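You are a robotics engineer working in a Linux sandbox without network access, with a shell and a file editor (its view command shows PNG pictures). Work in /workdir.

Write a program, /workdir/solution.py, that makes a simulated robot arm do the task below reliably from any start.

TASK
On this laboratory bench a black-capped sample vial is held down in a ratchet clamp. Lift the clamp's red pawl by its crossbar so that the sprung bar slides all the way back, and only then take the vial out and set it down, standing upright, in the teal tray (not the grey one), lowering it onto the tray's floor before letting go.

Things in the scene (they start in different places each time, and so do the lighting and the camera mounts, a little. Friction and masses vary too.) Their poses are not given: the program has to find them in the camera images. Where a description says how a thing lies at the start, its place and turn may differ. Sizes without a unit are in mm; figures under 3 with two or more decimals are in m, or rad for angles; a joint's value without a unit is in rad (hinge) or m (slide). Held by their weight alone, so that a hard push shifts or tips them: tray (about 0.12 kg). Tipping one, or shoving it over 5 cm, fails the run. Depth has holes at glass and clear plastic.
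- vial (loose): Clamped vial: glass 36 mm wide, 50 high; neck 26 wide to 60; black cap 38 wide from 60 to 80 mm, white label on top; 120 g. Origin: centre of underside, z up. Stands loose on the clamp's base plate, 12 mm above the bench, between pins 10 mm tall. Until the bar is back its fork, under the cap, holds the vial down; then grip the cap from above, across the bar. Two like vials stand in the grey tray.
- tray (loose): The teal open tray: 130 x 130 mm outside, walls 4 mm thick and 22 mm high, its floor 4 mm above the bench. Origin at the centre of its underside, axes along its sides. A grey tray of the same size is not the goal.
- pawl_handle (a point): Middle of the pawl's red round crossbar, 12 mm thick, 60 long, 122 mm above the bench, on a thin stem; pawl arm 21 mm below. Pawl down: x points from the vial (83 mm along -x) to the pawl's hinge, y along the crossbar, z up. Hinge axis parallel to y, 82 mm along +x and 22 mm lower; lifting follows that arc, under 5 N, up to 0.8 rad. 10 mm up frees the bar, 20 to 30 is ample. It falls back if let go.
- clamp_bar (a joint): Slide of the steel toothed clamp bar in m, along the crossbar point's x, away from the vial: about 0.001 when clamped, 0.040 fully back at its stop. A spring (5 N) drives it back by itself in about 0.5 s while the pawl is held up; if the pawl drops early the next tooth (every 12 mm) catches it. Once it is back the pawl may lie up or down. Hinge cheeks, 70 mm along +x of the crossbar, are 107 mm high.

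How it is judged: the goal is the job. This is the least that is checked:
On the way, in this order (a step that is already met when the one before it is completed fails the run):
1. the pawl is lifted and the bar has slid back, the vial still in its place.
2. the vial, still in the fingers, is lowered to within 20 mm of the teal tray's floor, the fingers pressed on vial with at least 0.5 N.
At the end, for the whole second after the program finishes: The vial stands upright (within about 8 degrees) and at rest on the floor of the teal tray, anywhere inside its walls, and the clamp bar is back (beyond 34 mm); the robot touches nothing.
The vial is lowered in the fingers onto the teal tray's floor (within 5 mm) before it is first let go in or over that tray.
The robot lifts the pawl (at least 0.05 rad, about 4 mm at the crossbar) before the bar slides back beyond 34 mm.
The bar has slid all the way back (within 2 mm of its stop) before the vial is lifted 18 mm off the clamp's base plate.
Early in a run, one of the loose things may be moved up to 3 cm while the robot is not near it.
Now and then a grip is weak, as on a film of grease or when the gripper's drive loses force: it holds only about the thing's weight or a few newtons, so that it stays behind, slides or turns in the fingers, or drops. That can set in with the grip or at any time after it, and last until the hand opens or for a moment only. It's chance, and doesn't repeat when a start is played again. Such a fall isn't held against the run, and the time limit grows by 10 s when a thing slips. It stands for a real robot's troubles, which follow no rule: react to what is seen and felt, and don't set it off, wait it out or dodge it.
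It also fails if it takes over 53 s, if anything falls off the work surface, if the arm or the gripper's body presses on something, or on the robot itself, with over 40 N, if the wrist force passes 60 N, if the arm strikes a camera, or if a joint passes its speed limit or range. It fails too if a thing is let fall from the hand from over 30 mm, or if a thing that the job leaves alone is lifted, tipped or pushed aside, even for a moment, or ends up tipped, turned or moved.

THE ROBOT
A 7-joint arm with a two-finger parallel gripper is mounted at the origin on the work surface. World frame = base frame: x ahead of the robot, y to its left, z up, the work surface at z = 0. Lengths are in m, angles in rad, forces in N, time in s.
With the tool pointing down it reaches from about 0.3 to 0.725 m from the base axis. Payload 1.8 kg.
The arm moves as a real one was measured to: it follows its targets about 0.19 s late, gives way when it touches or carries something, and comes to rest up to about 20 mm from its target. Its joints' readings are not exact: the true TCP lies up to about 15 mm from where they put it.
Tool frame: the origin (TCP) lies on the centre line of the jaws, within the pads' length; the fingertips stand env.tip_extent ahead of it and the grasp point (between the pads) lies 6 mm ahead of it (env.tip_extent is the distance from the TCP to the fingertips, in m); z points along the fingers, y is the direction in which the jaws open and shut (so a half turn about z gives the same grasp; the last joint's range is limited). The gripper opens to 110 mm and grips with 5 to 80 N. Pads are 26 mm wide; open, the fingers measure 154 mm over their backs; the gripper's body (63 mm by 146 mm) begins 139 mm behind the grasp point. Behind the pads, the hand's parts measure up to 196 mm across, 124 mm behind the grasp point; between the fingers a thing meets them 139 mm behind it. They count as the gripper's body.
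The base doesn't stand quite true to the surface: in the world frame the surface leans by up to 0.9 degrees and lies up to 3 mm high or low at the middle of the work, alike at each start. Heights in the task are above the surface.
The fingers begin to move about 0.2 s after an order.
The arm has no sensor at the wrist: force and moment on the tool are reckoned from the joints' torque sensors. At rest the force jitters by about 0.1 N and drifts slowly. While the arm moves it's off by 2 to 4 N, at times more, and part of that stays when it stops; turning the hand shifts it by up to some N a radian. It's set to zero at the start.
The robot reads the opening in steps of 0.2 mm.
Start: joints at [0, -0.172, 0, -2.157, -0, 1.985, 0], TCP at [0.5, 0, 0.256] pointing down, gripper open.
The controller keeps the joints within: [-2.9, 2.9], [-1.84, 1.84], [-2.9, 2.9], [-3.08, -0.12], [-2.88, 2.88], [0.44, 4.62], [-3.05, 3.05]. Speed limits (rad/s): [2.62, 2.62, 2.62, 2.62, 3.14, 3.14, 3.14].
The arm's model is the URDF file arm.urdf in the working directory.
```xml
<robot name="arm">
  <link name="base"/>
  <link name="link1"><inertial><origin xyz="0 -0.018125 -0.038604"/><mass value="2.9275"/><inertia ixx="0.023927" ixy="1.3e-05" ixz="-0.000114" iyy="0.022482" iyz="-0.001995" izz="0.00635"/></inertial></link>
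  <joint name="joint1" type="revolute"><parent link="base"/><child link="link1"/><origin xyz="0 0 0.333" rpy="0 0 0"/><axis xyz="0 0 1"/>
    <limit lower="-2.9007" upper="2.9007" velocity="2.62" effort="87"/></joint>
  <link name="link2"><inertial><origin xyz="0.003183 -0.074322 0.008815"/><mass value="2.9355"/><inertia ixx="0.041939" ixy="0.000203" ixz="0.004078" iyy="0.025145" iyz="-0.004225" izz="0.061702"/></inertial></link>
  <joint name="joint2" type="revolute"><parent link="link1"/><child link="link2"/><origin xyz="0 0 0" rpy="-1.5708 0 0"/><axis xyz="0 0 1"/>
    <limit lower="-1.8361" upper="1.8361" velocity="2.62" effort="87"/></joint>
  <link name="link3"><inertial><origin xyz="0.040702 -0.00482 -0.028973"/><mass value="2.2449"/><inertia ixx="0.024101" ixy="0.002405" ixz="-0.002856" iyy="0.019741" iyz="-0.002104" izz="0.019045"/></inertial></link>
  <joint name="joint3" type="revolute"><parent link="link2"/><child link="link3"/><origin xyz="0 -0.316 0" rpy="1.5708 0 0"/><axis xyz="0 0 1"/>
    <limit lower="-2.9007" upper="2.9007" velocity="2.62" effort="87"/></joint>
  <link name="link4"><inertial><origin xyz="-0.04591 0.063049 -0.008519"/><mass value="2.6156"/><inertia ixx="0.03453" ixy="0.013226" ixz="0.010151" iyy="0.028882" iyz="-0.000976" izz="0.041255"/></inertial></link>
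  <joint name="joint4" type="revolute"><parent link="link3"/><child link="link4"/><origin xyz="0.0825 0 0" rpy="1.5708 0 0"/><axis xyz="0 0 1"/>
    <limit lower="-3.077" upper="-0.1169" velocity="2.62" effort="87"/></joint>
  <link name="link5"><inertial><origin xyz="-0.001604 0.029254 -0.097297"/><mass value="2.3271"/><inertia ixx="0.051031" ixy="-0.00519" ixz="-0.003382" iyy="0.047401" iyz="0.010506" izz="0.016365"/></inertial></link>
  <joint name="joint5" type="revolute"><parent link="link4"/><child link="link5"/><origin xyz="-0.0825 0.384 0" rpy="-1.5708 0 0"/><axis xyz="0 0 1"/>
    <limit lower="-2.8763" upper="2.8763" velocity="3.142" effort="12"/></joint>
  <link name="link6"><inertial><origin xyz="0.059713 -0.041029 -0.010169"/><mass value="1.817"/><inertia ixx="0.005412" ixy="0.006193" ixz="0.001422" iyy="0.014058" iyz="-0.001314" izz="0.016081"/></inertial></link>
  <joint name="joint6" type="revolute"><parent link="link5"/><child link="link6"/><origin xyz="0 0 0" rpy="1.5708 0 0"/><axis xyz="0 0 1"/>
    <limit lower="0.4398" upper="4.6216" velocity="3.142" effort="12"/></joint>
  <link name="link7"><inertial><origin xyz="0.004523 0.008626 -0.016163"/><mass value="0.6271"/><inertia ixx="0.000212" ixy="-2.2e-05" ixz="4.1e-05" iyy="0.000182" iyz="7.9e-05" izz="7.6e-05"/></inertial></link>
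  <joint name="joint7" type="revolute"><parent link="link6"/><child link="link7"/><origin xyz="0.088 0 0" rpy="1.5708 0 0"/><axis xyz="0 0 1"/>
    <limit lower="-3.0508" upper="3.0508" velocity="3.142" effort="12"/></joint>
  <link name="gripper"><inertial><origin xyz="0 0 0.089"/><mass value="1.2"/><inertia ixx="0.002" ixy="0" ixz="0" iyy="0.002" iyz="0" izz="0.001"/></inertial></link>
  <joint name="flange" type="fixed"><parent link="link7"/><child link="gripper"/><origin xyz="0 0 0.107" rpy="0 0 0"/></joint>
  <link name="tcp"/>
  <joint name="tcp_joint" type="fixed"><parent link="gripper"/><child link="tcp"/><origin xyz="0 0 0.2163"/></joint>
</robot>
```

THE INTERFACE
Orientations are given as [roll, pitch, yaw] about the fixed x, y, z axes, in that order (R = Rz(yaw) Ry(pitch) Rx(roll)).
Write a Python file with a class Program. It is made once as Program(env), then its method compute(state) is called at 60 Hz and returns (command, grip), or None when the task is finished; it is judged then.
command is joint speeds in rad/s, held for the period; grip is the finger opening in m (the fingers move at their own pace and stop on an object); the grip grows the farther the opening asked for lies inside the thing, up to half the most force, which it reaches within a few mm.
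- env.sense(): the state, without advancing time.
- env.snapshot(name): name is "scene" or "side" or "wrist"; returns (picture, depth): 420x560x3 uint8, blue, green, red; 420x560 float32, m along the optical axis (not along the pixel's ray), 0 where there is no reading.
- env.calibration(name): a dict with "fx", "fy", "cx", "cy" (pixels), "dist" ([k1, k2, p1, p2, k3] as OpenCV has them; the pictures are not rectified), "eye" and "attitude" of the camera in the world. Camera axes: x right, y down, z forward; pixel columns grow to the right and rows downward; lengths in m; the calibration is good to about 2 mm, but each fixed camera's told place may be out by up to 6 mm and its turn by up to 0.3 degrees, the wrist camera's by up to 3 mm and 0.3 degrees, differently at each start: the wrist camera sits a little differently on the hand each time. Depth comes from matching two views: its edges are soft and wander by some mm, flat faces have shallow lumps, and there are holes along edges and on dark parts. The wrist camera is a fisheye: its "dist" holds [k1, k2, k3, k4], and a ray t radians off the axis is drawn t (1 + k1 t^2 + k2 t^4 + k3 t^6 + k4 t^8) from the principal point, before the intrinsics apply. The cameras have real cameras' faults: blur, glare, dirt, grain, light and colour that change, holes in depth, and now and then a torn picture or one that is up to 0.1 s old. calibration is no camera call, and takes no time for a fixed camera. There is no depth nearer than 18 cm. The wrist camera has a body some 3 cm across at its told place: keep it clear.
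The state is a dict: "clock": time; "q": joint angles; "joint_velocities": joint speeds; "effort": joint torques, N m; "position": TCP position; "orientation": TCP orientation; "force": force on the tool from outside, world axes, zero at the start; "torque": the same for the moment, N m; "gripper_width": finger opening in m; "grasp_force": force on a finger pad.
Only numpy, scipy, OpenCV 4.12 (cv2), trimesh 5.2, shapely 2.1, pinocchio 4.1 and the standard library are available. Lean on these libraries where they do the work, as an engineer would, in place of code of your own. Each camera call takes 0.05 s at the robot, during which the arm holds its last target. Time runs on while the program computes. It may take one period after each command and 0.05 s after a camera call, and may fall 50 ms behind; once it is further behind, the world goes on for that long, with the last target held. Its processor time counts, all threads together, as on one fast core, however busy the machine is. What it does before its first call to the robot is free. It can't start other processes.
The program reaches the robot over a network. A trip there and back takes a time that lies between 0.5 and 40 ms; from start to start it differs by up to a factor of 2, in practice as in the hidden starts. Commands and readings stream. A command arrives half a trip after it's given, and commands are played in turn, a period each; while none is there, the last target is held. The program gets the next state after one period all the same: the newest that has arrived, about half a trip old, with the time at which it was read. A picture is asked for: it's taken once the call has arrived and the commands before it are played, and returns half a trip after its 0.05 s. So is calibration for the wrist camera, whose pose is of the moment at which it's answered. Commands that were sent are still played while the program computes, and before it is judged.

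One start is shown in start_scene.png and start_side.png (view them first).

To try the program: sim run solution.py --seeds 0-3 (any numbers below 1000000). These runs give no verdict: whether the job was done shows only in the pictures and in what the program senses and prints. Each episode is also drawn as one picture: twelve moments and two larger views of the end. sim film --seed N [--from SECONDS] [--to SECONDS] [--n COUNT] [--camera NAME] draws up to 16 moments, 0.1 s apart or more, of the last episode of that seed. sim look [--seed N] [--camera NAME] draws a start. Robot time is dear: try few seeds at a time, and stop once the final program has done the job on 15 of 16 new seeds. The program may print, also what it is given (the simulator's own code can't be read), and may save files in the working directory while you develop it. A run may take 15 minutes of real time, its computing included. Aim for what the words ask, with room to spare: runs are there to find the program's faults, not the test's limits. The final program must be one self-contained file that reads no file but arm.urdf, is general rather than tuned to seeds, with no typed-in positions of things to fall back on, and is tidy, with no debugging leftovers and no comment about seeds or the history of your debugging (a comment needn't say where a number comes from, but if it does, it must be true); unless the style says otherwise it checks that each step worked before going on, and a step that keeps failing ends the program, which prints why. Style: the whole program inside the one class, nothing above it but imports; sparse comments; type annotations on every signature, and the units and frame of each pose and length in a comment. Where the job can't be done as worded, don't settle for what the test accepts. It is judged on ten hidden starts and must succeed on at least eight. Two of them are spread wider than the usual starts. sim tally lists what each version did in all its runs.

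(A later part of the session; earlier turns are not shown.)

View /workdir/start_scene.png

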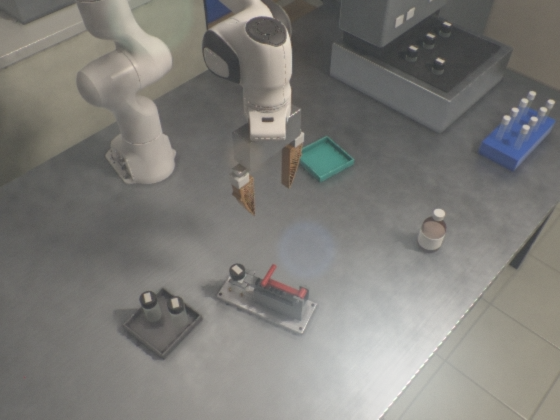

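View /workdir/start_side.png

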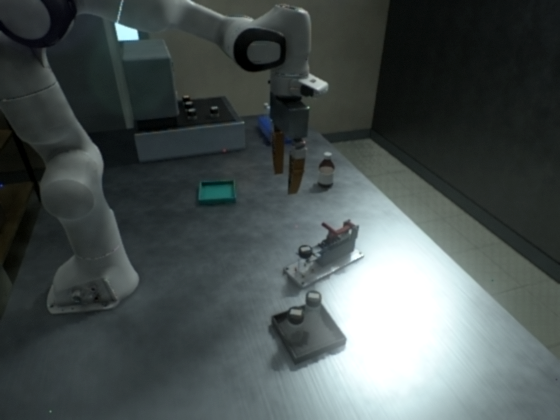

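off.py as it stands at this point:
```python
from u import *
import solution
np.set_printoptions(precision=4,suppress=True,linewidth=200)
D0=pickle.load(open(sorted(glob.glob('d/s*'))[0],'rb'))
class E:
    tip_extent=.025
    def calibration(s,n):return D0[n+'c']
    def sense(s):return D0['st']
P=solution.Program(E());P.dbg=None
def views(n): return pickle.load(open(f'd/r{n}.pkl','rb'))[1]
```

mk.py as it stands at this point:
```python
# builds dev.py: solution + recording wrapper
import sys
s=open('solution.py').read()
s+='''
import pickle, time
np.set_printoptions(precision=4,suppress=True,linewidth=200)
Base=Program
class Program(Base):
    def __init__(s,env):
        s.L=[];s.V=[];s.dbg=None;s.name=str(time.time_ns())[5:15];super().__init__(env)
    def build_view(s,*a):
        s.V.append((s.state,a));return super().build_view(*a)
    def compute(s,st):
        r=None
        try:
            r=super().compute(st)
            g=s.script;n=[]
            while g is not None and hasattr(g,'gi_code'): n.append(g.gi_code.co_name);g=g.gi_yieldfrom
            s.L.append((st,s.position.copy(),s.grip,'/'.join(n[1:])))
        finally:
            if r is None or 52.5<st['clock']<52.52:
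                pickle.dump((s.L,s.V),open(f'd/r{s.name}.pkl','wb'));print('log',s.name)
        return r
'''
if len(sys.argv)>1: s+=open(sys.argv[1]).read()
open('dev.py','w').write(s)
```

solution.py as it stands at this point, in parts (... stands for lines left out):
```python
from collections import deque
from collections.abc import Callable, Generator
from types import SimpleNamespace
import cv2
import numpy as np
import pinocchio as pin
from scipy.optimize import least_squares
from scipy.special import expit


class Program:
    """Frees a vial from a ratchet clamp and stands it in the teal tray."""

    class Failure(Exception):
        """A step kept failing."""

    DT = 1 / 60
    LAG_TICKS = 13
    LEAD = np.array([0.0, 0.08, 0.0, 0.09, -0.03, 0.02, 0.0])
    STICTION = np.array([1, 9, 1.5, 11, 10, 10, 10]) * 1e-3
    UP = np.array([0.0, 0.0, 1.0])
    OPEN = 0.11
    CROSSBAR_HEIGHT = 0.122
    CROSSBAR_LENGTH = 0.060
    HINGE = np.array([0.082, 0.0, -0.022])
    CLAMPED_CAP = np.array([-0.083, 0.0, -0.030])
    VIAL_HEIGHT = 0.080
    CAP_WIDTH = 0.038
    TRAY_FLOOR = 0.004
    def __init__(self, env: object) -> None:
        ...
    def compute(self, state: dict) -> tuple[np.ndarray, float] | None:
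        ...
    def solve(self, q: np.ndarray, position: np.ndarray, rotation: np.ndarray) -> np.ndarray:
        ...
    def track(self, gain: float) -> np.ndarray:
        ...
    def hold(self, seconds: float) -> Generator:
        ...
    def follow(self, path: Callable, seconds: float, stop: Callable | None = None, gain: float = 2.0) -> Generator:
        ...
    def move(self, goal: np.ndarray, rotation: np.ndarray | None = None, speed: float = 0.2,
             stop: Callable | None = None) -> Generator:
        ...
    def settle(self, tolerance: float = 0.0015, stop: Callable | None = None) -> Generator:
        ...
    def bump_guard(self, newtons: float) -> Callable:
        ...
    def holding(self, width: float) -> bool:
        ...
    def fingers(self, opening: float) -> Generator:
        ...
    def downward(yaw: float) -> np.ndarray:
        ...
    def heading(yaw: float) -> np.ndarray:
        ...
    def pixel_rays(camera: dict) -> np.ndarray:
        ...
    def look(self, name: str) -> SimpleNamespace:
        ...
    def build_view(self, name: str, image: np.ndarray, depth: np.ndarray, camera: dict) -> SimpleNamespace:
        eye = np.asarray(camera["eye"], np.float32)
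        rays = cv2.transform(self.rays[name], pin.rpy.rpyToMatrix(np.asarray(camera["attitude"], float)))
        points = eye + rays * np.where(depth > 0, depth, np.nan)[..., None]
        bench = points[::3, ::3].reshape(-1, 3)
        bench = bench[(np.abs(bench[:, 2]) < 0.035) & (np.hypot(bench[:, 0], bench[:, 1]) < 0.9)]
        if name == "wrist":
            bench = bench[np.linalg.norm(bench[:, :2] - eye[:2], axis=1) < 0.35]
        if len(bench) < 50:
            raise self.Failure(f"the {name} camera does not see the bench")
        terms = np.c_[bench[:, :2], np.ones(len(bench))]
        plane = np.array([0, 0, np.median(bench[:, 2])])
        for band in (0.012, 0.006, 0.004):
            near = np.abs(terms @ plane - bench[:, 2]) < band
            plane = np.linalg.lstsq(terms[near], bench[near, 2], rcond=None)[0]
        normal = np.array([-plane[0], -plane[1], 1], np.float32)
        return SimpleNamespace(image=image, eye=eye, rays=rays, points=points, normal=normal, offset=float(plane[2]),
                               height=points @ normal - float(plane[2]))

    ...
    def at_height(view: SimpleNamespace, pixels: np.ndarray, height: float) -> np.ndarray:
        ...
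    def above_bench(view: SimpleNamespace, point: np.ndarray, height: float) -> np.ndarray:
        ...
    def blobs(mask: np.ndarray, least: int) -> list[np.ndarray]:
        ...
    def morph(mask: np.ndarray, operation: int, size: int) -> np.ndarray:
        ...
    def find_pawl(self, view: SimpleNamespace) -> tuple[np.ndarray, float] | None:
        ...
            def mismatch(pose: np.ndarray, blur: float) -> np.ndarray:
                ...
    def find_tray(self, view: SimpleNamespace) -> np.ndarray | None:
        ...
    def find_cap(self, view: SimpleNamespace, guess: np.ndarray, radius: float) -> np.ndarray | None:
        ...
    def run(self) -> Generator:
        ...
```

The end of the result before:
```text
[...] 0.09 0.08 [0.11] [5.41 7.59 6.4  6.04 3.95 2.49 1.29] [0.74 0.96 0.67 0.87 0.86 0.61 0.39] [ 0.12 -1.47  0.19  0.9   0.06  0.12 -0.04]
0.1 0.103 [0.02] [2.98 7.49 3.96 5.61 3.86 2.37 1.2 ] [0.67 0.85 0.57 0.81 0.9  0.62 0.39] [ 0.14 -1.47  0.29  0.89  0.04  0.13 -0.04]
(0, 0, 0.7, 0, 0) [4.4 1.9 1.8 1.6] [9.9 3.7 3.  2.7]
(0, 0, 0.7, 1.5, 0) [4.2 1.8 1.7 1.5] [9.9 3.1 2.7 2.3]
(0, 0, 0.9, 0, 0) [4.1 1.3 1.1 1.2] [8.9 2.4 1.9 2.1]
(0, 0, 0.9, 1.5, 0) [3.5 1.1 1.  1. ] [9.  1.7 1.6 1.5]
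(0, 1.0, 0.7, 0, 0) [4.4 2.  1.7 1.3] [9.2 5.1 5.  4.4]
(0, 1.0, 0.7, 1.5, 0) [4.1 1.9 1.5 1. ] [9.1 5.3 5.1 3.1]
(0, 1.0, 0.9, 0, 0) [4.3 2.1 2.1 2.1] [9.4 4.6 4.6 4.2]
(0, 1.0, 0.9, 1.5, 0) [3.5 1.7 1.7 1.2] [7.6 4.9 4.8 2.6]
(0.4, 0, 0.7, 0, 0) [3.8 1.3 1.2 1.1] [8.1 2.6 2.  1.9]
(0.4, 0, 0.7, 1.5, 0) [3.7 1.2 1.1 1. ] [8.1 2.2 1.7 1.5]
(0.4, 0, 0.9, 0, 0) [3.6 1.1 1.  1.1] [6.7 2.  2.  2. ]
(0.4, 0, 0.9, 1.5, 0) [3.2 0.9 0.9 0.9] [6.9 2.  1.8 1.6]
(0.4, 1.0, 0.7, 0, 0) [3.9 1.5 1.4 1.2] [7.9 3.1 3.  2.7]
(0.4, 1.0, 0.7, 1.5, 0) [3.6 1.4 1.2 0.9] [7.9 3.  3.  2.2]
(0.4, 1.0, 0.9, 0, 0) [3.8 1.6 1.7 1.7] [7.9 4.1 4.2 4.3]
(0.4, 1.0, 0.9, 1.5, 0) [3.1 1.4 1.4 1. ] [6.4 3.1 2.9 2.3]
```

```bash
cd /workdir; python3 -c "
from off import *
V=views(1617892361);W=[a for s,a in V if a[0]=='wrist'];T=[]
for i in (1,3,4,6):
    v=P.build_view(*W[i])
    if i!=3: bar,yaw=P.find_pawl(v)
    m=abs(v.height-.068)<.008;L=(P.at_height(v,m,.07)-bar)@P.heading(yaw);h=v.height[m]
    im=np.zeros((420,1200,3),'u1')
    for x in range(-120,160,10):cv2.line(im,(x*4+520,0),(x*4+520,420),(60,60,60));cv2.putText(im,str(x),(x*4+510,15),0,.35,(255,255,255))
    for p,z in zip(L,h):cv2.circle(im,(int(p[0]*4000+520),int(p[1]*4000+210)),2,[int(c) for c in cv2.applyColorMap(np.uint8([[(z-.06)/.016*255]]),20)[0,0]],-1)
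    T.append(im[np.r_[0:20,70:350]]);print(np.median(h[(L[:,0]<-.02)&(abs(L[:,1])<.03)]))
cv2.imwrite('m.png',np.hstack([np.vstack(T),cv2.resize(V[1][1][1][200:360,220:300],(600,1200))]))
"
```

View /workdir/m.png

```text
0.072470665
0.06921281
0.06884829
0.06854451
```

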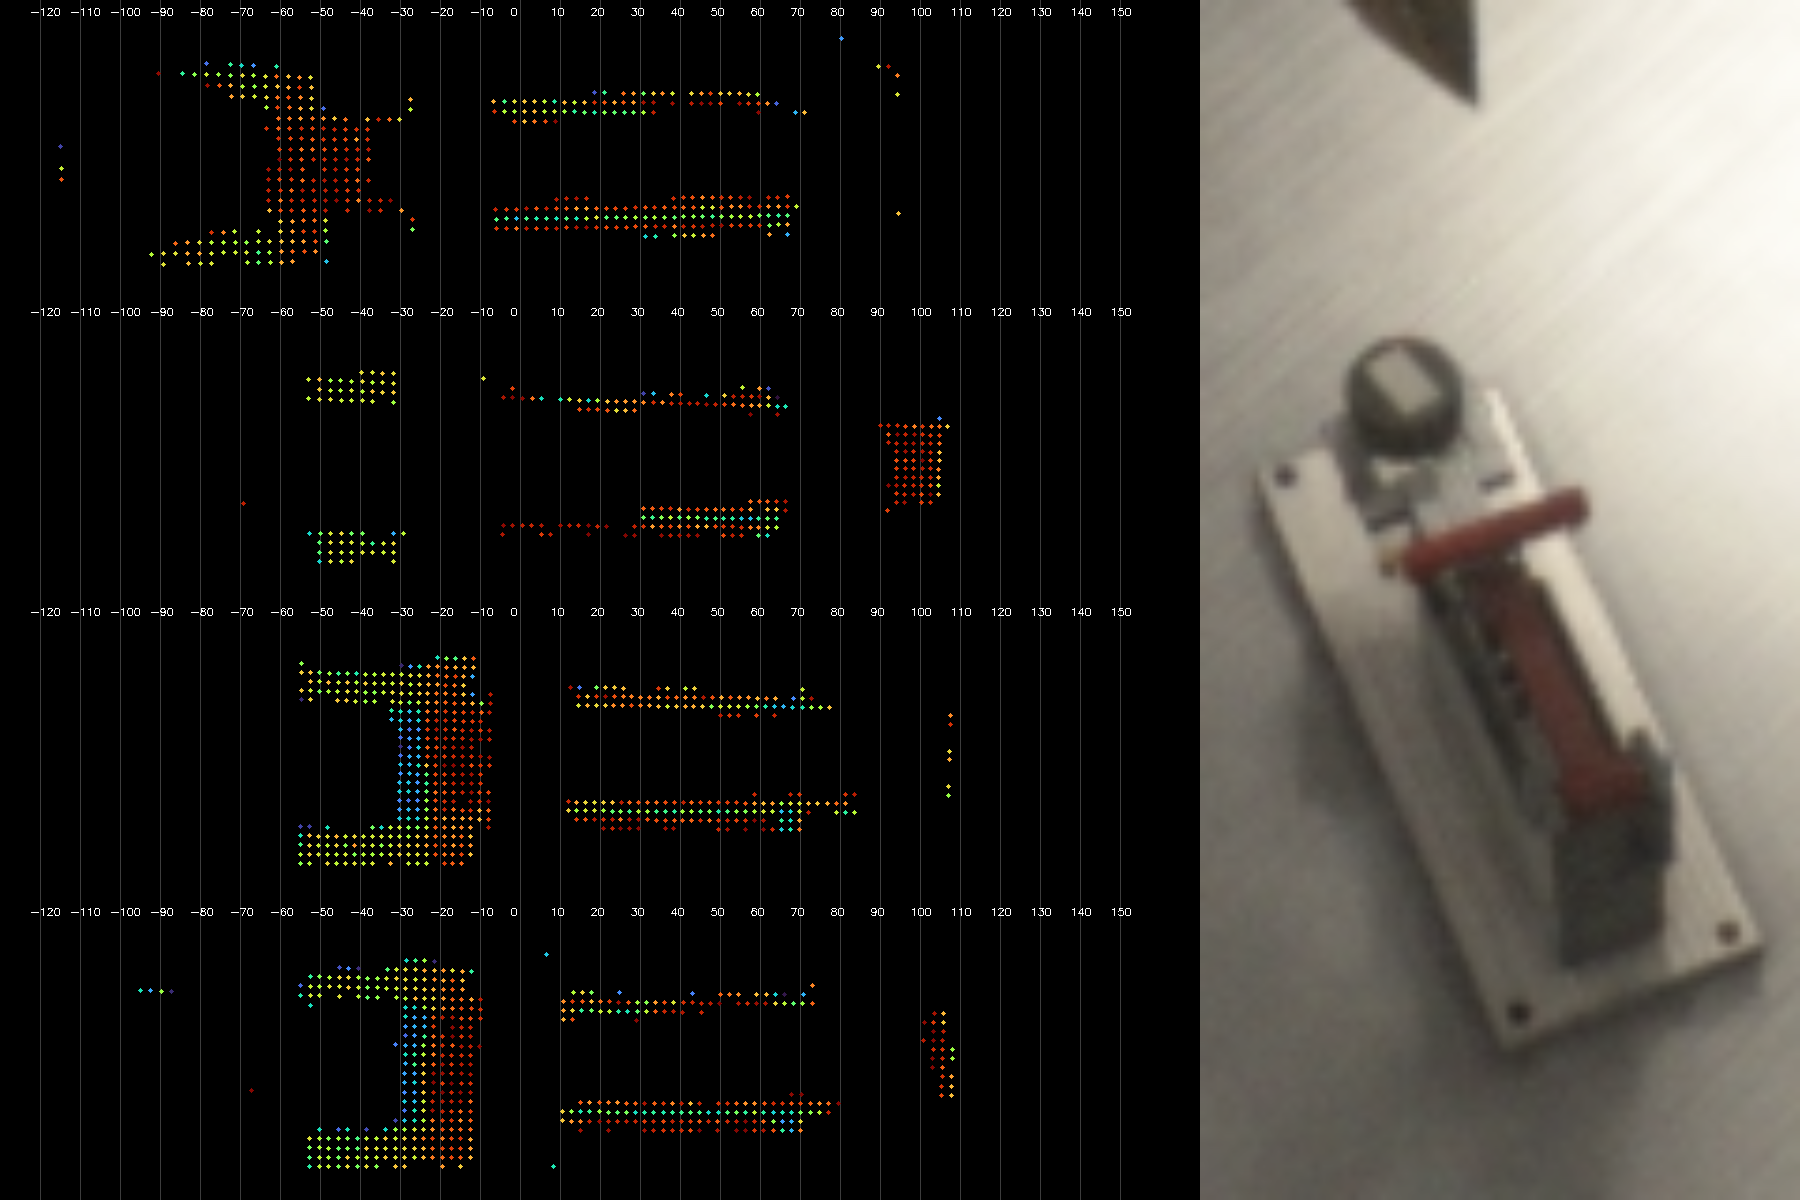

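```bash
cd /workdir; cat > solution.py <<'E'
from collections import deque
from collections.abc import Callable, Generator
from types import SimpleNamespace

import cv2
import numpy as np
import pinocchio as pin
from scipy.optimize import least_squares
from scipy.spatial import cKDTree
from scipy.special import expit


class Program:
    """Frees a vial from a ratchet clamp and stands it in the teal tray.

    Lengths are in m, angles in rad, forces in N and times in s. Points and rotations are in the
    world frame unless a comment names another; a "height" is measured from the bench.
    The clamp frame has its origin mid-crossbar with the pawl down, x towards the hinge and z up.
    Each step is a generator that yields joint speeds (rad/s), one per control period.
    """

    class Failure(Exception):
        """A step kept failing."""

    DT = 1 / 60
    UP = np.array([0.0, 0.0, 1.0])

    # The arm as a spring-damper with dry friction, in joint space plus at the flange (SI units).
    DELAY_TICKS = 6
    JOINT_STIFFNESS = np.diag([40.0, 30, 50, 25, 35, 25, 10])
    JOINT_DAMPING = np.diag([5.3, 7.4, 6.2, 5.9, 3.6, 2.5, 1.25])
    FLANGE_STIFFNESS = np.diag([400.0, 400, 400, 15, 15, 15])
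    FLANGE_DAMPING = np.diag([37.0, 37, 37, 1, 1, 1])
    FRICTION = np.array([0.62, 0.79, 0.56, 0.75, 0.72, 0.51, 0.34])
    SAG_TORQUE = np.array([0.18, -1.4, 0.25, 0.89, 0.06, 0.13, -0.04])

    OPEN = 0.11  # m between the pads
    FIRM_GRIP = 15.0  # N on a pad
    CROSSBAR_HEIGHT = 0.122  # m above the bench
    CROSSBAR_LENGTH = 0.060  # m
    PAWL_SWING = 0.36  # rad, which raises the crossbar 0.027 m
    HINGE = np.array([0.082, 0.0, -0.022])  # m, clamp frame
    CLAMPED_CAP = np.array([-0.083, 0.0, -0.030])  # m, clamp frame, top of the cap
    VIAL_HEIGHT = 0.080  # m
    CAP_WIDTH = 0.038  # m
    GRIP_DEPTH = 0.005  # m from the top of the cap down to the TCP
    TRAY_FLOOR = 0.004  # m above the bench
    CARRY_HEIGHTS = (0.05, 0.17)  # m from the bench to the vial's underside: around things, over them

    def __init__(self, env: object) -> None:
        self.env = env
        self.model = pin.buildModelFromUrdf("arm.urdf")
        self.data = self.model.createData()
        self.tcp = self.model.getFrameId("tcp")
        self.flange = self.model.getFrameId("gripper")
        self.rays = {name: self.pixel_rays(env.calibration(name)) for name in ("scene", "side", "wrist")}
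        self.state = env.sense()
        self.q_ref = self.state["q"].copy()
        self.speed_ref = np.zeros(7)
        self.q_sent = np.array([0, -0.172, 0, -2.157, 0, 1.985, 0])  # rad, the controller's start target
        self.q_past = deque([self.q_ref] * self.DELAY_TICKS, maxlen=self.DELAY_TICKS)
        self.trim = np.zeros(7)
        self.friction_sign = np.zeros(7)
        self.position = self.state["position"].copy()  # m, world: where the TCP is meant to be
        self.rotation = pin.rpy.rpyToMatrix(self.state["orientation"])  # tool axes in the world
        self.grip = self.OPEN
        self.crossbar = np.zeros(3)  # m, world: origin of the clamp frame, set by survey
        self.yaw = 0.0  # rad about world z: turn of the clamp frame, set by survey
        self.tray = np.zeros(3)  # m, world: middle of the teal tray's floor, set by survey
        self.clutter = np.zeros((0, 2))  # m, world x and y of whatever stands tall, set by survey
        self.script = self.run()

    def compute(self, state: dict) -> tuple[np.ndarray, float] | None:
        self.state = state
        try:
            return next(self.script), self.grip
        except StopIteration:
            print("Done: the vial stands in the teal tray.")
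        except self.Failure as failure:
            print(f"Stopped: {failure}.")
        return None

    # ---- The task ----

    def run(self) -> Generator:
        yield from self.survey()
        yield from self.open_clamp()
        last_seen = self.from_clamp(self.CLAMPED_CAP)
        for _ in range(5):
            cap = yield from self.locate_vial(last_seen)
            placed = ((yield from self.pick_vial(cap)) and (yield from self.carry_vial())
                      and (yield from self.lower_vial(self.tray)))
            last_seen = self.state["position"]
            if not placed:
                print("The vial is not properly held: taking it again.")
            yield from self.let_go()
            if placed and (yield from self.stands_in_tray(last_seen)):
                return
        raise self.Failure("the vial could not be brought into the tray")

    def survey(self) -> Generator:
        pawl = tray = None
        for shift in ([0, 0, 0], [-0.08, 0.12, 0.04], [0, -0.24, 0]):  # m, world: clears the cameras' view
            if any(shift):
                yield from self.go(self.position + shift)
            views = [self.look(name) for name in ("wrist", "scene", "side")]
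            pawl = pawl if pawl is not None else self.first_found(self.find_pawl, views)
            tray = tray if tray is not None else self.first_found(self.find_tray, [views[1], views[0], views[2]])
            if pawl is not None and tray is not None:
                self.set_clamp(pawl)
                self.tray = tray
                self.clutter = np.vstack([self.find_clutter(view) for view in views[:2]])
                return
        raise self.Failure(f"no camera finds the {'red pawl' if pawl is None else 'teal tray'}")

    def open_clamp(self) -> Generator:
        for _ in range(4):
            yield from self.go(self.crossbar + 0.07 * self.UP, self.across_bar())
            pawl = yield from self.measure(self.find_pawl)
            if pawl is None:
                raise self.Failure("the wrist camera does not find the pawl")
            self.set_clamp(pawl)
            if not (yield from self.lift_pawl()):
                print("The pawl was not held up: trying again.")
                continue
            yield from self.go(self.viewpoint(self.from_clamp(self.CLAMPED_CAP)))
            shortfall = yield from self.measure(self.find_bar_shortfall)
            if shortfall is not None and shortfall < 0.007:  # m, half a tooth
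                return
            print("The bar is not seen at its stop: lifting the pawl again.")
        raise self.Failure("the clamp's bar does not slide back")

    def lift_pawl(self) -> Generator:
        """Pinch the crossbar by its ends, hold it up while the bar slides, and lay it down again."""
        self.grip = self.CROSSBAR_LENGTH + 0.03
        start = self.crossbar + (self.env.tip_extent - 0.012) * self.UP  # fingertips 0.012 m below its axis

        def arc(angle: float) -> tuple[np.ndarray, np.ndarray]:
            offset = self.HINGE - pin.rpy.rpyToMatrix(0.0, angle, 0.0) @ self.HINGE  # m, clamp frame
            return start + self.turn(self.yaw) @ offset, self.rotation

        def lost() -> bool:
            return not self.holding(self.CROSSBAR_LENGTH)

        held = (yield from self.approach(start, self.across_bar())) and (yield from self.grasp(self.CROSSBAR_LENGTH))
        if held:
            held = yield from self.follow(lambda s: arc(s * self.PAWL_SWING), 0.9, self.force_guard(20.0))
            yield from self.hold(1.0, lost)
            held = held and not lost()
            if held:
                yield from self.follow(lambda s: arc((1 - 0.95 * s) * self.PAWL_SWING), 0.8, self.force_guard(8.0))
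        yield from self.fingers(self.CROSSBAR_LENGTH + 0.03)
        self.grip = self.OPEN
        yield from self.move(self.crossbar + 0.055 * self.UP)
        return held

    def locate_vial(self, near: np.ndarray) -> Generator:
        """Return the top of the cap of the vial that stands by `near` (both m, world)."""
        yield from self.go(self.viewpoint(near))
        cap = yield from self.measure(lambda view: self.find_cap(view, near, 0.07))
        if cap is None:
            raise self.Failure("the vial is not standing where it was last held")
        return cap

    def pick_vial(self, cap: np.ndarray) -> Generator:
        """Grip the cap whose top is at `cap` (m, world)."""
        self.grip = self.CAP_WIDTH + 0.03
        yield from self.move(cap + 0.04 * self.UP)
        return ((yield from self.approach(cap - self.GRIP_DEPTH * self.UP, self.rotation))
                and (yield from self.grasp(self.CAP_WIDTH)))

    def carry_vial(self) -> Generator:
        """Lift the vial and bring it over the middle of the tray, which may have been moved."""
        def lost() -> bool:
            return not self.holding(self.CAP_WIDTH)

        self.update_tray("scene")
        bend, height = self.plan_route(self.position[:2], self.tray[:2])
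        level = self.crossbar[2] - self.CROSSBAR_HEIGHT + height + self.VIAL_HEIGHT - self.GRIP_DEPTH  # m, world z
        corners = np.c_[[self.position[:2], bend, self.tray[:2]], [level] * 3]  # m, world
        gripped_at, snagged = self.position, self.force_guard(10.0)
        if not (yield from self.move(corners[0], speed=0.06, stop=lambda: lost() or snagged())):
            if not lost():
                yield from self.move(gripped_at)
            return False
        seconds = 0.6 + np.linalg.norm(np.diff(corners, axis=0), axis=1).sum() / 0.16
        if not (yield from self.follow(lambda s: (self.bezier(corners, s), self.rotation), seconds, lost)):
            return False
        yield from self.settle(lost)
        self.update_tray("wrist")
        return (yield from self.move(np.r_[self.tray[:2], level], speed=0.1, stop=lost))

    def lower_vial(self, floor: np.ndarray) -> Generator:
        """Lower the vial until the surface expected at `floor` (m, world) stops the hand."""
        def lost() -> bool:
            return not self.holding(self.CAP_WIDTH)

        touch = floor + (self.VIAL_HEIGHT - self.GRIP_DEPTH) * self.UP  # m, world: the TCP at touchdown
        bumped = self.force_guard(7.0)
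        yield from self.move(touch + 0.012 * self.UP, speed=0.06, stop=lambda: lost() or bumped())
        levels = deque(maxlen=18)
        while not lost() and self.position[2] > touch[2] - 0.03:
            levels.append(self.state["position"][2])
            held_back = levels[-1] - self.position[2]  # m, world z
            if len(levels) == levels.maxlen and levels[0] - levels[-1] < 0.0005 and held_back > 0.006:
                yield from self.move(self.position + (held_back - 0.002) * self.UP)
                return True
            self.position = self.position - 0.015 * self.DT * self.UP
            yield self.track()
        return False

    def let_go(self) -> Generator:
        yield from self.fingers(self.CAP_WIDTH + 0.035)
        yield from self.move(np.r_[self.position[:2], self.viewpoint(self.position)[2]])
        self.grip = self.OPEN

    def stands_in_tray(self, near: np.ndarray) -> Generator:
        """Check that the vial let go at `near` (m, world) is upright on the tray's floor."""
        yield from self.go(self.viewpoint(near))
        self.update_tray("wrist")
        cap = yield from self.measure(lambda view: self.find_cap(view, self.tray, 0.045))
        return cap is not None and abs(cap[2] - self.tray[2] - self.VIAL_HEIGHT) < 0.006

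    # ---- Geometry ----

    @staticmethod
    def turn(yaw: float) -> np.ndarray:
        return pin.rpy.rpyToMatrix(0.0, 0.0, yaw)

    @staticmethod
    def bezier(corners: np.ndarray, s: float | np.ndarray) -> np.ndarray:
        return np.transpose([(1 - s) ** 2, 2 * s * (1 - s), s ** 2]) @ corners

    def set_clamp(self, pawl: np.ndarray) -> None:
        """Take the clamp frame from the crossbar and the hinge (rows of `pawl`; m, world)."""
        self.crossbar, along = pawl[0], pawl[1] - pawl[0]
        self.yaw = float(np.arctan2(along[1], along[0]))

    def from_clamp(self, point: np.ndarray) -> np.ndarray:
        """A point of the clamp frame in the world (m)."""
        return self.crossbar + self.turn(self.yaw) @ point

    def across_bar(self) -> np.ndarray:
        """Tool axes in the world: pointing down, with the jaws closing along the crossbar."""
        return pin.rpy.rpyToMatrix(np.pi, 0.0, self.yaw if abs(self.yaw) < 2.1 else self.yaw + np.pi)

    def viewpoint(self, point: np.ndarray) -> np.ndarray:
        """TCP position from which a vial at `point` is seen clear of the fingers (both m, world)."""
        return np.r_[point[:2] - 0.025 * self.rotation[:2, 0], self.crossbar[2] + 0.06]

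    def plan_route(self, start: np.ndarray, goal: np.ndarray) -> tuple[np.ndarray, float]:
        """Return the Bezier corner (m, world x and y) and the height (m) of a free way for the vial."""
        body = np.mgrid[-0.054:0.11:0.008, -0.03:0.031:0.01, 0:1].reshape(3, -1).T  # m, clamp frame
        clamp = (self.crossbar + body @ self.turn(self.yaw).T)[:, :2]
        known = cKDTree(np.vstack([clamp, start, self.from_clamp(self.CLAMPED_CAP)[:2]]))
        obstacles = np.vstack([clamp, self.clutter[known.query(self.clutter)[0] > 0.045]])
        to_hand = self.rotation[:2, :2] / [0.04, 0.07]  # m along tool x and y kept free around the TCP
        tree = cKDTree(obstacles @ to_hand)
        room_at_start = tree.query(start @ to_hand)[0]
        shifts = np.mgrid[-0.24:0.25:0.04, -0.24:0.25:0.04].reshape(2, -1).T
        for bend in (start + goal) / 2 + shifts[np.argsort(np.linalg.norm(shifts, axis=1))]:
            way = self.bezier(np.array([start, bend, goal]), np.linspace(0, 1, 50))
            needed = np.minimum(1.0, 0.97 * room_at_start + np.linalg.norm(way - start, axis=1) / 0.15)
            if np.all(tree.query(way @ to_hand)[0] >= needed) and np.linalg.norm(way, axis=1).min() > 0.3:
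                return bend, self.CARRY_HEIGHTS[0]
        return (start + goal) / 2, self.CARRY_HEIGHTS[1]

    # ---- Motion ----

    def solve_joints(self) -> np.ndarray:
        q = self.q_ref
        for _ in range(2):
            jacobian = pin.computeFrameJacobian(self.model, self.data, q, self.tcp, pin.LOCAL_WORLD_ALIGNED)
            pose = pin.updateFramePlacement(self.model, self.data, self.tcp)
            error = np.r_[self.position - pose.translation, pin.log3(self.rotation @ pose.rotation.T)]
            q = q + jacobian.T @ np.linalg.solve(jacobian @ jacobian.T + 1e-4 * np.eye(6), error)
            q = np.clip(q, self.model.lowerPositionLimit + 0.1, self.model.upperPositionLimit - 0.1)
        return q

    def track(self, trim_rate: float = 0.0) -> np.ndarray:
        """Joint speeds that keep the arm on the reference pose, offsetting its lag and friction."""
        limit = self.model.velocityLimit
        speed = np.clip((self.solve_joints() - self.q_ref) / self.DT, -0.6 * limit, 0.6 * limit)
        acceleration = np.clip((speed - self.speed_ref) / self.DT, -6, 6)
        self.q_ref, self.speed_ref = self.q_ref + speed * self.DT, speed
        error = self.q_past[0] - self.state["q"]
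        self.q_past.append(self.q_ref)
        self.trim = np.clip(self.trim + (trim_rate * error - np.abs(speed).sum() * self.trim) * self.DT, -0.03, 0.03)
        self.friction_sign = np.clip(self.friction_sign + (speed + 1.5 * error) * self.DT / 0.002, -1, 1)
        jacobian = pin.computeFrameJacobian(self.model, self.data, self.q_ref, self.flange, pin.LOCAL_WORLD_ALIGNED)
        stiffness = self.JOINT_STIFFNESS + jacobian.T @ self.FLANGE_STIFFNESS @ jacobian
        damping = self.JOINT_DAMPING + jacobian.T @ self.FLANGE_DAMPING @ jacobian
        inertia = pin.crba(self.model, self.data, self.q_ref) + 0.1 * np.eye(7)
        torque = damping @ speed + inertia @ acceleration + self.FRICTION * self.friction_sign + self.SAG_TORQUE
        target = self.q_ref + self.trim + 0.4 * error + np.linalg.solve(stiffness, torque)
        command = np.clip((target - self.q_sent) / self.DT, -0.75 * limit, 0.75 * limit)
        self.q_sent = self.q_sent + command * self.DT
        return command

    def hold(self, seconds: float, stop: Callable | None = None) -> Generator:
        for _ in range(round(seconds / self.DT)):
            if stop and stop():
                return
            yield self.track()

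    def follow(self, path: Callable, seconds: float, stop: Callable | None = None) -> Generator:
        """Run through the TCP poses path(0..1) (m, world); brake and return False if `stop` fires."""
        phase, pace, braking = 0.0, 1.0, False
        while phase < 1 and pace > 0:
            braking = braking or bool(stop and stop())
            pace -= 0.125 * braking
            phase = min(1.0, phase + pace * self.DT / seconds)
            self.position, self.rotation = path(phase ** 3 * (10 - 15 * phase + 6 * phase ** 2))
            yield self.track()
        return not braking

    def move(self, goal: np.ndarray, rotation: np.ndarray | None = None, speed: float = 0.2,
             stop: Callable | None = None) -> Generator:
        """Take the TCP straight to `goal` (m, world) at about `speed` (m/s)."""
        start, base = self.position, self.rotation
        twist = np.zeros(3) if rotation is None else pin.log3(rotation @ base.T)
        seconds = 0.35 + max(np.linalg.norm(goal - start) / speed, np.linalg.norm(twist) / 0.9)
        return (yield from self.follow(lambda s: (start + s * (goal - start), pin.exp3(s * twist) @ base), seconds, stop))

    def settle(self, stop: Callable | None = None) -> Generator:
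        """Wait until the TCP rests within 0.002 m of its reference; False if `stop` fires."""
        recent = deque(maxlen=6)
        for tick in range(70):
            if stop and stop():
                return False
            recent.append(self.state["position"])
            resting = tick > self.DELAY_TICKS and np.linalg.norm(recent[-1] - recent[0]) < 0.0005
            if resting and np.linalg.norm(recent[-1] - self.position) < 0.002:
                break
            yield self.track(trim_rate=1.5 if tick > 15 else 0.0)
        return True

    def go(self, goal: np.ndarray, rotation: np.ndarray | None = None) -> Generator:
        """Come to rest at `goal` (m, world)."""
        if rotation is not None or np.linalg.norm(goal - self.position) > 0.001:
            yield from self.move(goal, rotation)
            yield from self.settle()

    def approach(self, goal: np.ndarray, rotation: np.ndarray) -> Generator:
        """Come slowly to rest at `goal` (m, world); False if the hand meets something."""
        bumped = self.force_guard(8.0)
        return (yield from self.move(goal, rotation, 0.08, bumped)) and (yield from self.settle(bumped))

    def force_guard(self, newtons: float) -> Callable:
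        baseline = self.state["force"]
        return lambda: np.linalg.norm(self.state["force"] - baseline) > newtons

    def fingers(self, opening: float) -> Generator:
        """Order an opening (m) and wait for the fingers to stop."""
        self.grip = opening
        yield from self.hold(0.35)
        for _ in range(12):
            before = self.state["gripper_width"]
            yield from self.hold(0.1)
            if abs(self.state["gripper_width"] - before) < 0.0005:
                break

    def grasp(self, width: float) -> Generator:
        """Close on a thing `width` (m) across; True if the grip is firm."""
        yield from self.fingers(width - 0.012)
        return self.holding(width) and self.state["grasp_force"] > self.FIRM_GRIP

    def holding(self, width: float) -> bool:
        """Whether something about `width` (m) across keeps the fingers apart."""
        return abs(self.state["gripper_width"] - width) < 0.008

    # ---- Vision ----

    @staticmethod
    def pixel_rays(camera: dict) -> np.ndarray:
        """Each pixel's ray in the camera frame, scaled to z = 1."""
        pixels = np.dstack(np.meshgrid(np.arange(560.0), np.arange(420.0)))
        flat = (pixels - [camera["cx"], camera["cy"]]) / [camera["fx"], camera["fy"]]
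        dist = np.asarray(camera["dist"], float)
        if len(dist) == 4:
            angles = np.linspace(0, 1.45, 1000)
            drawn = angles * np.polyval(np.r_[dist[::-1], 1], angles ** 2)
            radius = np.maximum(np.linalg.norm(flat, axis=2, keepdims=True), 1e-9)
            flat = flat * np.tan(np.interp(radius, drawn, angles)) / radius
        else:
            flat = cv2.undistortPoints(flat.reshape(-1, 1, 2), np.eye(3), dist).reshape(flat.shape)
        return np.dstack([flat, np.ones(flat.shape[:2])]).astype(np.float32)

    def look(self, name: str) -> SimpleNamespace:
        image, depth = self.env.snapshot(name)
        return self.build_view(name, image, depth, self.env.calibration(name))

    def build_view(self, name: str, image: np.ndarray, depth: np.ndarray, camera: dict) -> SimpleNamespace:
        """A picture balanced on the grey bench, with each pixel's point (m, world) and height (m).

        Both are NaN without depth. Heights refer to the bench plane as this very view sees it.
        """
        eye = np.asarray(camera["eye"], np.float32)
        rays = cv2.transform(self.rays[name], pin.rpy.rpyToMatrix(np.asarray(camera["attitude"], float)))
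        points = eye + rays * np.where(depth > 0, depth, np.nan)[..., None]
        sample = points[::3, ::3]
        middle, reach = (eye[:2], 0.35) if name == "wrist" else (0.0, 0.9)
        low = (np.abs(sample[..., 2]) < 0.035) & (np.linalg.norm(sample[..., :2] - middle, axis=2) < reach)
        bench, colours = sample[low], image[::3, ::3][low] + 1.0
        if len(bench) < 50:
            raise self.Failure(f"the {name} camera does not see the bench")
        terms = np.c_[bench[:, :2], np.ones(len(bench))]
        plane = np.array([0, 0, np.median(bench[:, 2])])
        for band in (0.012, 0.006, 0.004):
            close = np.abs(terms @ plane - bench[:, 2]) < band
            plane = np.linalg.lstsq(terms[close], bench[close, 2], rcond=None)[0]
        normal, offset = np.array([-plane[0], -plane[1], 1], np.float32), float(plane[2])
        tint = np.median(colours[colours[:, 1] <= np.median(colours[:, 1])], axis=0).astype(np.float32)
        return SimpleNamespace(image=image * (tint.mean() / tint), eye=eye, rays=rays, points=points,
                               normal=normal, offset=offset, height=points @ normal - offset)

    def measure(self, finder: Callable) -> Generator:
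        """Mean of two wrist sightings that agree to 0.004 m, shifting the hand if need be; else None."""
        for shift in ([0, 0, 0], [-0.02, 0.015, -0.015], [0.03, -0.03, 0]):  # m, tool frame
            yield from self.go(self.position + self.rotation @ shift)
            sightings = []
            for _ in range(3):
                found = finder(self.look("wrist"))
                yield self.track()
                if found is not None:
                    for earlier in sightings:
                        if np.max(np.abs(found - earlier)) < 0.004:
                            return (found + earlier) / 2
                    sightings.append(found)
        return None

    def update_tray(self, camera: str) -> None:
        for _ in range(3):
            view = self.look(camera)
            found = self.find_tray(view)
            if found is not None and np.linalg.norm(found - self.tray) < 0.07:
                self.tray = found
                return
        self.tray = self.above_bench(view, self.tray, self.TRAY_FLOOR)

    @staticmethod
    def first_found(finder: Callable, views: list[SimpleNamespace]) -> np.ndarray | None:
        return next((found for found in map(finder, views) if found is not None), None)

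    @staticmethod
    def at_height(view: SimpleNamespace, pixels: np.ndarray, height: float) -> np.ndarray:
        """Where the masked pixels' rays pass `height` (m) above the bench (m, world)."""
        rays = view.rays[pixels]
        reach = (height + view.offset - view.eye @ view.normal) / np.minimum(rays @ view.normal, -1e-3)
        return (view.eye + rays * reach[..., None]).astype(np.float32)

    @staticmethod
    def above_bench(view: SimpleNamespace, point: np.ndarray, height: float) -> np.ndarray:
        """The point (m, world) moved up or down to `height` (m) above the bench."""
        return np.r_[point[:2], height + view.offset - view.normal[:2] @ point[:2]].astype(float)

    @staticmethod
    def morph(mask: np.ndarray, operation: int, size: int) -> np.ndarray:
        return cv2.morphologyEx(mask.astype(np.uint8), operation, np.ones((size, size), np.uint8)) > 0

    def blobs(self, mask: np.ndarray, least: int, gap: int = 1) -> list[np.ndarray]:
        """The largest groups of at least `least` pixels, bridging breaks under `gap` pixels."""
        _, labels = cv2.connectedComponents(self.morph(mask, cv2.MORPH_DILATE, gap).astype(np.uint8))
        areas = np.bincount(labels[mask], minlength=1)
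        return [mask & (labels == i) for i in np.argsort(-areas)[:8] if areas[i] >= least]

    def find_pawl(self, view: SimpleNamespace) -> np.ndarray | None:
        """The middles of the crossbar and of the hinge as two rows (m, world)."""
        blue, green, red = cv2.split(view.image)
        redness = (red - green - 1.5 * np.abs(green - blue)) / (red + 30)
        raised = self.morph(np.abs(view.height - 0.11) < 0.03, cv2.MORPH_DILATE, 9)
        fits = []
        for blob in self.blobs((redness > 0.13) & raised, 50, gap=13):
            centre = self.at_height(view, blob, 0.11).mean(axis=0)[:2]
            if 0.25 < np.linalg.norm(centre) < 0.9:
                patch = self.morph(blob, cv2.MORPH_DILATE, 13)
                fits.append(self.fit_pawl(view, patch, np.clip(redness[patch] / np.median(redness[blob]), 0, 1), centre))
        misfit, pose = min(fits, key=lambda fit: fit[0], default=(np.inf, None))
        if misfit > 0.35:
            return None
        crossbar = self.above_bench(view, pose, self.CROSSBAR_HEIGHT)
        return np.array([crossbar, crossbar + self.turn(pose[2]) @ self.HINGE])

    def fit_pawl(self, view: SimpleNamespace, patch: np.ndarray, redness: np.ndarray,
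                 centre: np.ndarray) -> tuple[float, np.ndarray]:
        """Fit the pawl's T shape around `centre`: relative misfit and [x, y, yaw] (m, rad; world)."""
        upper = self.at_height(view, patch, self.CROSSBAR_HEIGHT)[:, :2] @ [1, 1j]
        lower = self.at_height(view, patch, self.CROSSBAR_HEIGHT - 0.02)[:, :2] @ [1, 1j]

        def mismatch(pose: np.ndarray, blur: float) -> np.ndarray:
            origin, unturn = pose[0] + 1j * pose[1], np.exp(-1j * pose[2])
            bar, arm = (upper - origin) * unturn, (lower - origin) * unturn  # m, clamp frame, as x + iy
            inside = np.maximum(np.minimum(0.006 - np.abs(bar.real), 0.030 - np.abs(bar.imag)),
                                np.minimum(0.048 - np.abs(arm.real - 0.042), 0.009 - np.abs(arm.imag)))
            return expit(inside / blur) - redness

        guesses = [np.r_[centre - 0.03 * self.turn(yaw)[:2, 0], yaw] for yaw in np.linspace(-np.pi, np.pi, 37)]
        best = min(guesses, key=lambda guess: np.sum(mismatch(guess, 0.002) ** 2))
        for softness in (0.002, 0.001):
            best = least_squares(mismatch, best, args=(softness,), x_scale=[1, 1, 20], max_nfev=15).x
        return float(np.sum(mismatch(best, 0.001) ** 2) / np.sum(redness ** 2)), best

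    def find_bar_shortfall(self, view: SimpleNamespace) -> float | None:
        """How far (m, along the clamp's x) the fork is short of its place with the bar at its stop."""
        level = self.morph(np.abs(view.height - 0.069) < 0.008, cv2.MORPH_OPEN, 3)
        x, y, _ = ((self.at_height(view, level, 0.07) - self.crossbar) @ self.turn(self.yaw)).T  # m, clamp frame
        fork = (x > -0.1) & (x < -0.005) & (np.abs(y) < 0.03)
        parts = ((fork & (np.abs(y) > 0.013), -0.054), (fork & (np.abs(y) < 0.007), -0.029))  # tips, throat: x at the stop
        return max((float(stop - np.sort(x[part])[2]) for part, stop in parts if part.sum() > 12), default=None)

    def find_tray(self, view: SimpleNamespace) -> np.ndarray | None:
        """The middle of the teal tray's floor (m, world)."""
        blue, green, red = cv2.split(cv2.blur(view.image, (3, 3)))
        teal = ((np.minimum(green, 1.3 * blue) - red) / (green + 20) > 0.16) & (green > 0.85 * blue)
        for blob in self.blobs(self.morph(teal & ~(np.abs(view.height) > 0.04), cv2.MORPH_OPEN, 3), 150, gap=9):
            centre, sides, _ = cv2.minAreaRect(self.at_height(view, blob, 0.014)[:, :2].copy())
            if 0.11 < min(sides) and max(sides) < 0.175 and 0.2 < np.hypot(*centre) < 0.8:
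                return self.above_bench(view, np.array(centre), self.TRAY_FLOOR)
        return None

    def find_clutter(self, view: SimpleNamespace) -> np.ndarray:
        """World x and y (m) of whatever is tall enough to meet a carried vial."""
        tall = self.morph((view.height > 0.04) & (view.height < 0.2), cv2.MORPH_ERODE, 3)
        return view.points[tall][::2, :2]

    def find_cap(self, view: SimpleNamespace, near: np.ndarray, radius: float) -> np.ndarray | None:
        """The top of the upright cap closest to `near` (both m, world), within `radius` (m) sideways."""
        around = np.linalg.norm(view.points[..., :2] - near[:2].astype(np.float32), axis=2) < radius + 0.04
        caps = []
        for level in (0.092, 0.082):  # m above the bench: in the clamp; on the bench or in a tray
            for blob in self.blobs(self.morph(around & (np.abs(view.height - level) < 0.007), cv2.MORPH_OPEN, 3), 40, gap=3):
                height = float(np.median(view.height[blob]))
                centre, sides, _ = cv2.minAreaRect(self.at_height(view, blob, height)[:, :2].copy())
                if 0.022 < min(sides) and max(sides) < 0.05 and np.linalg.norm(centre - near[:2]) < radius:
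                    caps.append((np.array(centre), height, blob))
        if not caps:
            return None
        centre, height, blob = min(caps, key=lambda cap: np.linalg.norm(cap[0] - near[:2]))
        # The white label marks the middle more sharply than the depth outline does.
        grey = view.image[..., 1]
        bright = grey > np.mean(np.percentile(grey[blob], [15, 90]))
        for label in self.blobs(bright & self.morph(blob, cv2.MORPH_CLOSE, 9), 15):
            spots = self.at_height(view, label, height)[:, :2]
            middle = spots.mean(axis=0)
            if np.linalg.norm(middle - centre) < 0.007 and 0.011 < np.linalg.norm(spots - middle, axis=1).max() < 0.018:
                return self.above_bench(view, middle, height)
        return self.above_bench(view, centre, height)
E
cat > tr.py <<'E'
def _wrap(n):
    f=getattr(Base,n)
    def g(s,*a,**k):
        r=yield from f(s,*a,**k)
        print('%.1f'%s.state['clock'],n,np.ravel(r) if isinstance(r,np.ndarray) else r,('dz %.4f g %.1f'%(s.state['position'][2]-s.tray[2]-.075,s.state['grasp_force']),s.state['force']) if n=='lower_vial' else '');return r
    setattr(Program,n,g)
for n in ('measure','lower_vial'):_wrap(n)
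def _pr(s,a,b):
    r=Base.plan_route(s,a,b);print('route',a,b,r);return r
Program.plan_route=_pr
E
python3 mk.py tr.py; sim run dev.py --seeds 0-3
```

```text
seed 0: ran (21.67 s, 0.05 s of it while the program computed)
  peaks (forces smoothed over 0.04 s; joint_speed as a share of its limit): {'wrist_N': 7.31, 'joint_speed': 0.29}
  printed:
    1.6 measure [ 0.5689 -0.1169  0.1246  0.6437 -0.1504  0.1026] 
    8.3 measure -0.0006721046439220977 
    8.5 measure [ 0.4953 -0.0813  0.0959] 
    route [ 0.4953 -0.0813] [ 0.4782 -0.4322] (array([ 0.3667, -0.2168]), 0.05)
    18.0 lower_vial True ('dz 0.0016 g 40.0', array([ 1.077 , -0.4137,  1.9733]))
    20.4 measure [ 0.4882 -0.4441  0.0859] 
    Done: the vial stands in the teal tray.
    log 1692189047
seed 1: ran (20.72 s, 0.14 s of it while the program computed)
  peaks (forces smoothed over 0.04 s; joint_speed as a share of its limit): {'wrist_N': 6.72, 'joint_speed': 0.31}
  printed:
    2.0 measure [0.5845 0.1956 0.125  0.6661 0.2043 0.103 ] 
    8.6 measure -0.0009774998010117636 
    8.8 measure [0.5029 0.1886 0.0961] 
    route [0.5029 0.1886] [0.5296 0.3485] (array([0.4362, 0.2685]), 0.05)
    17.0 lower_vial True ('dz 0.0012 g 40.0', array([-0.8068, -0.0776,  3.9985]))
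    19.4 measure [0.5313 0.3482 0.0897] 
    Done: the vial stands in the teal tray.
    log 1692189047
seed 2: ran (20.64 s, 0.11 s of it while the program computed)
  peaks (forces smoothed over 0.04 s; joint_speed as a share of its limit): {'wrist_N': 7.29, 'joint_speed': 0.28}
  printed:
    1.3 measure [ 0.5203 -0.0576  0.127   0.6007 -0.0737  0.105 ] 
    7.9 measure -0.0001719936988134902 
    8.1 measure [ 0.4396 -0.0391  0.0968] 
    route [ 0.4396 -0.0391] [ 0.5151 -0.1888] (array([ 0.3574, -0.154 ]), 0.05)
    16.9 lower_vial True ('dz 0.0009 g 40.0', array([-0.2587, -1.0124,  2.943 ]))
    19.3 measure [ 0.5159 -0.191   0.0876] 
    Done: the vial stands in the teal tray.
    log 1692189083
seed 3: ran (21.65 s, 0.05 s of it while the program computed)
  peaks (forces smoothed over 0.04 s; joint_speed as a share of its limit): {'wrist_N': 7.07, 'joint_speed': 0.3}
  printed:
    1.4 measure [0.5768 0.0613 0.1288 0.6588 0.0629 0.1068] 
    8.1 measure -0.000646001953724086 
    8.2 measure [0.4943 0.0618 0.0989] 
    route [0.4943 0.0618] [ 0.5104 -0.3512] (array([ 0.4224, -0.1447]), 0.05)
    17.9 lower_vial True ('dz 0.0011 g 40.0', array([0.2395, 0.7439, 2.3962]))
    20.3 measure [ 0.5108 -0.3521  0.0884] 
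    Done: the vial stands in the teal tray.
    log 1692189002
seed 0 drawn, picture: /workdir/pics/film_12_0.png
seed 1 drawn, picture: /workdir/pics/film_12_1.png
seed 2 drawn, picture: /workdir/pics/film_12_2.png
seed 3 drawn, picture: /workdir/pics/film_12_3.png
4 run
```

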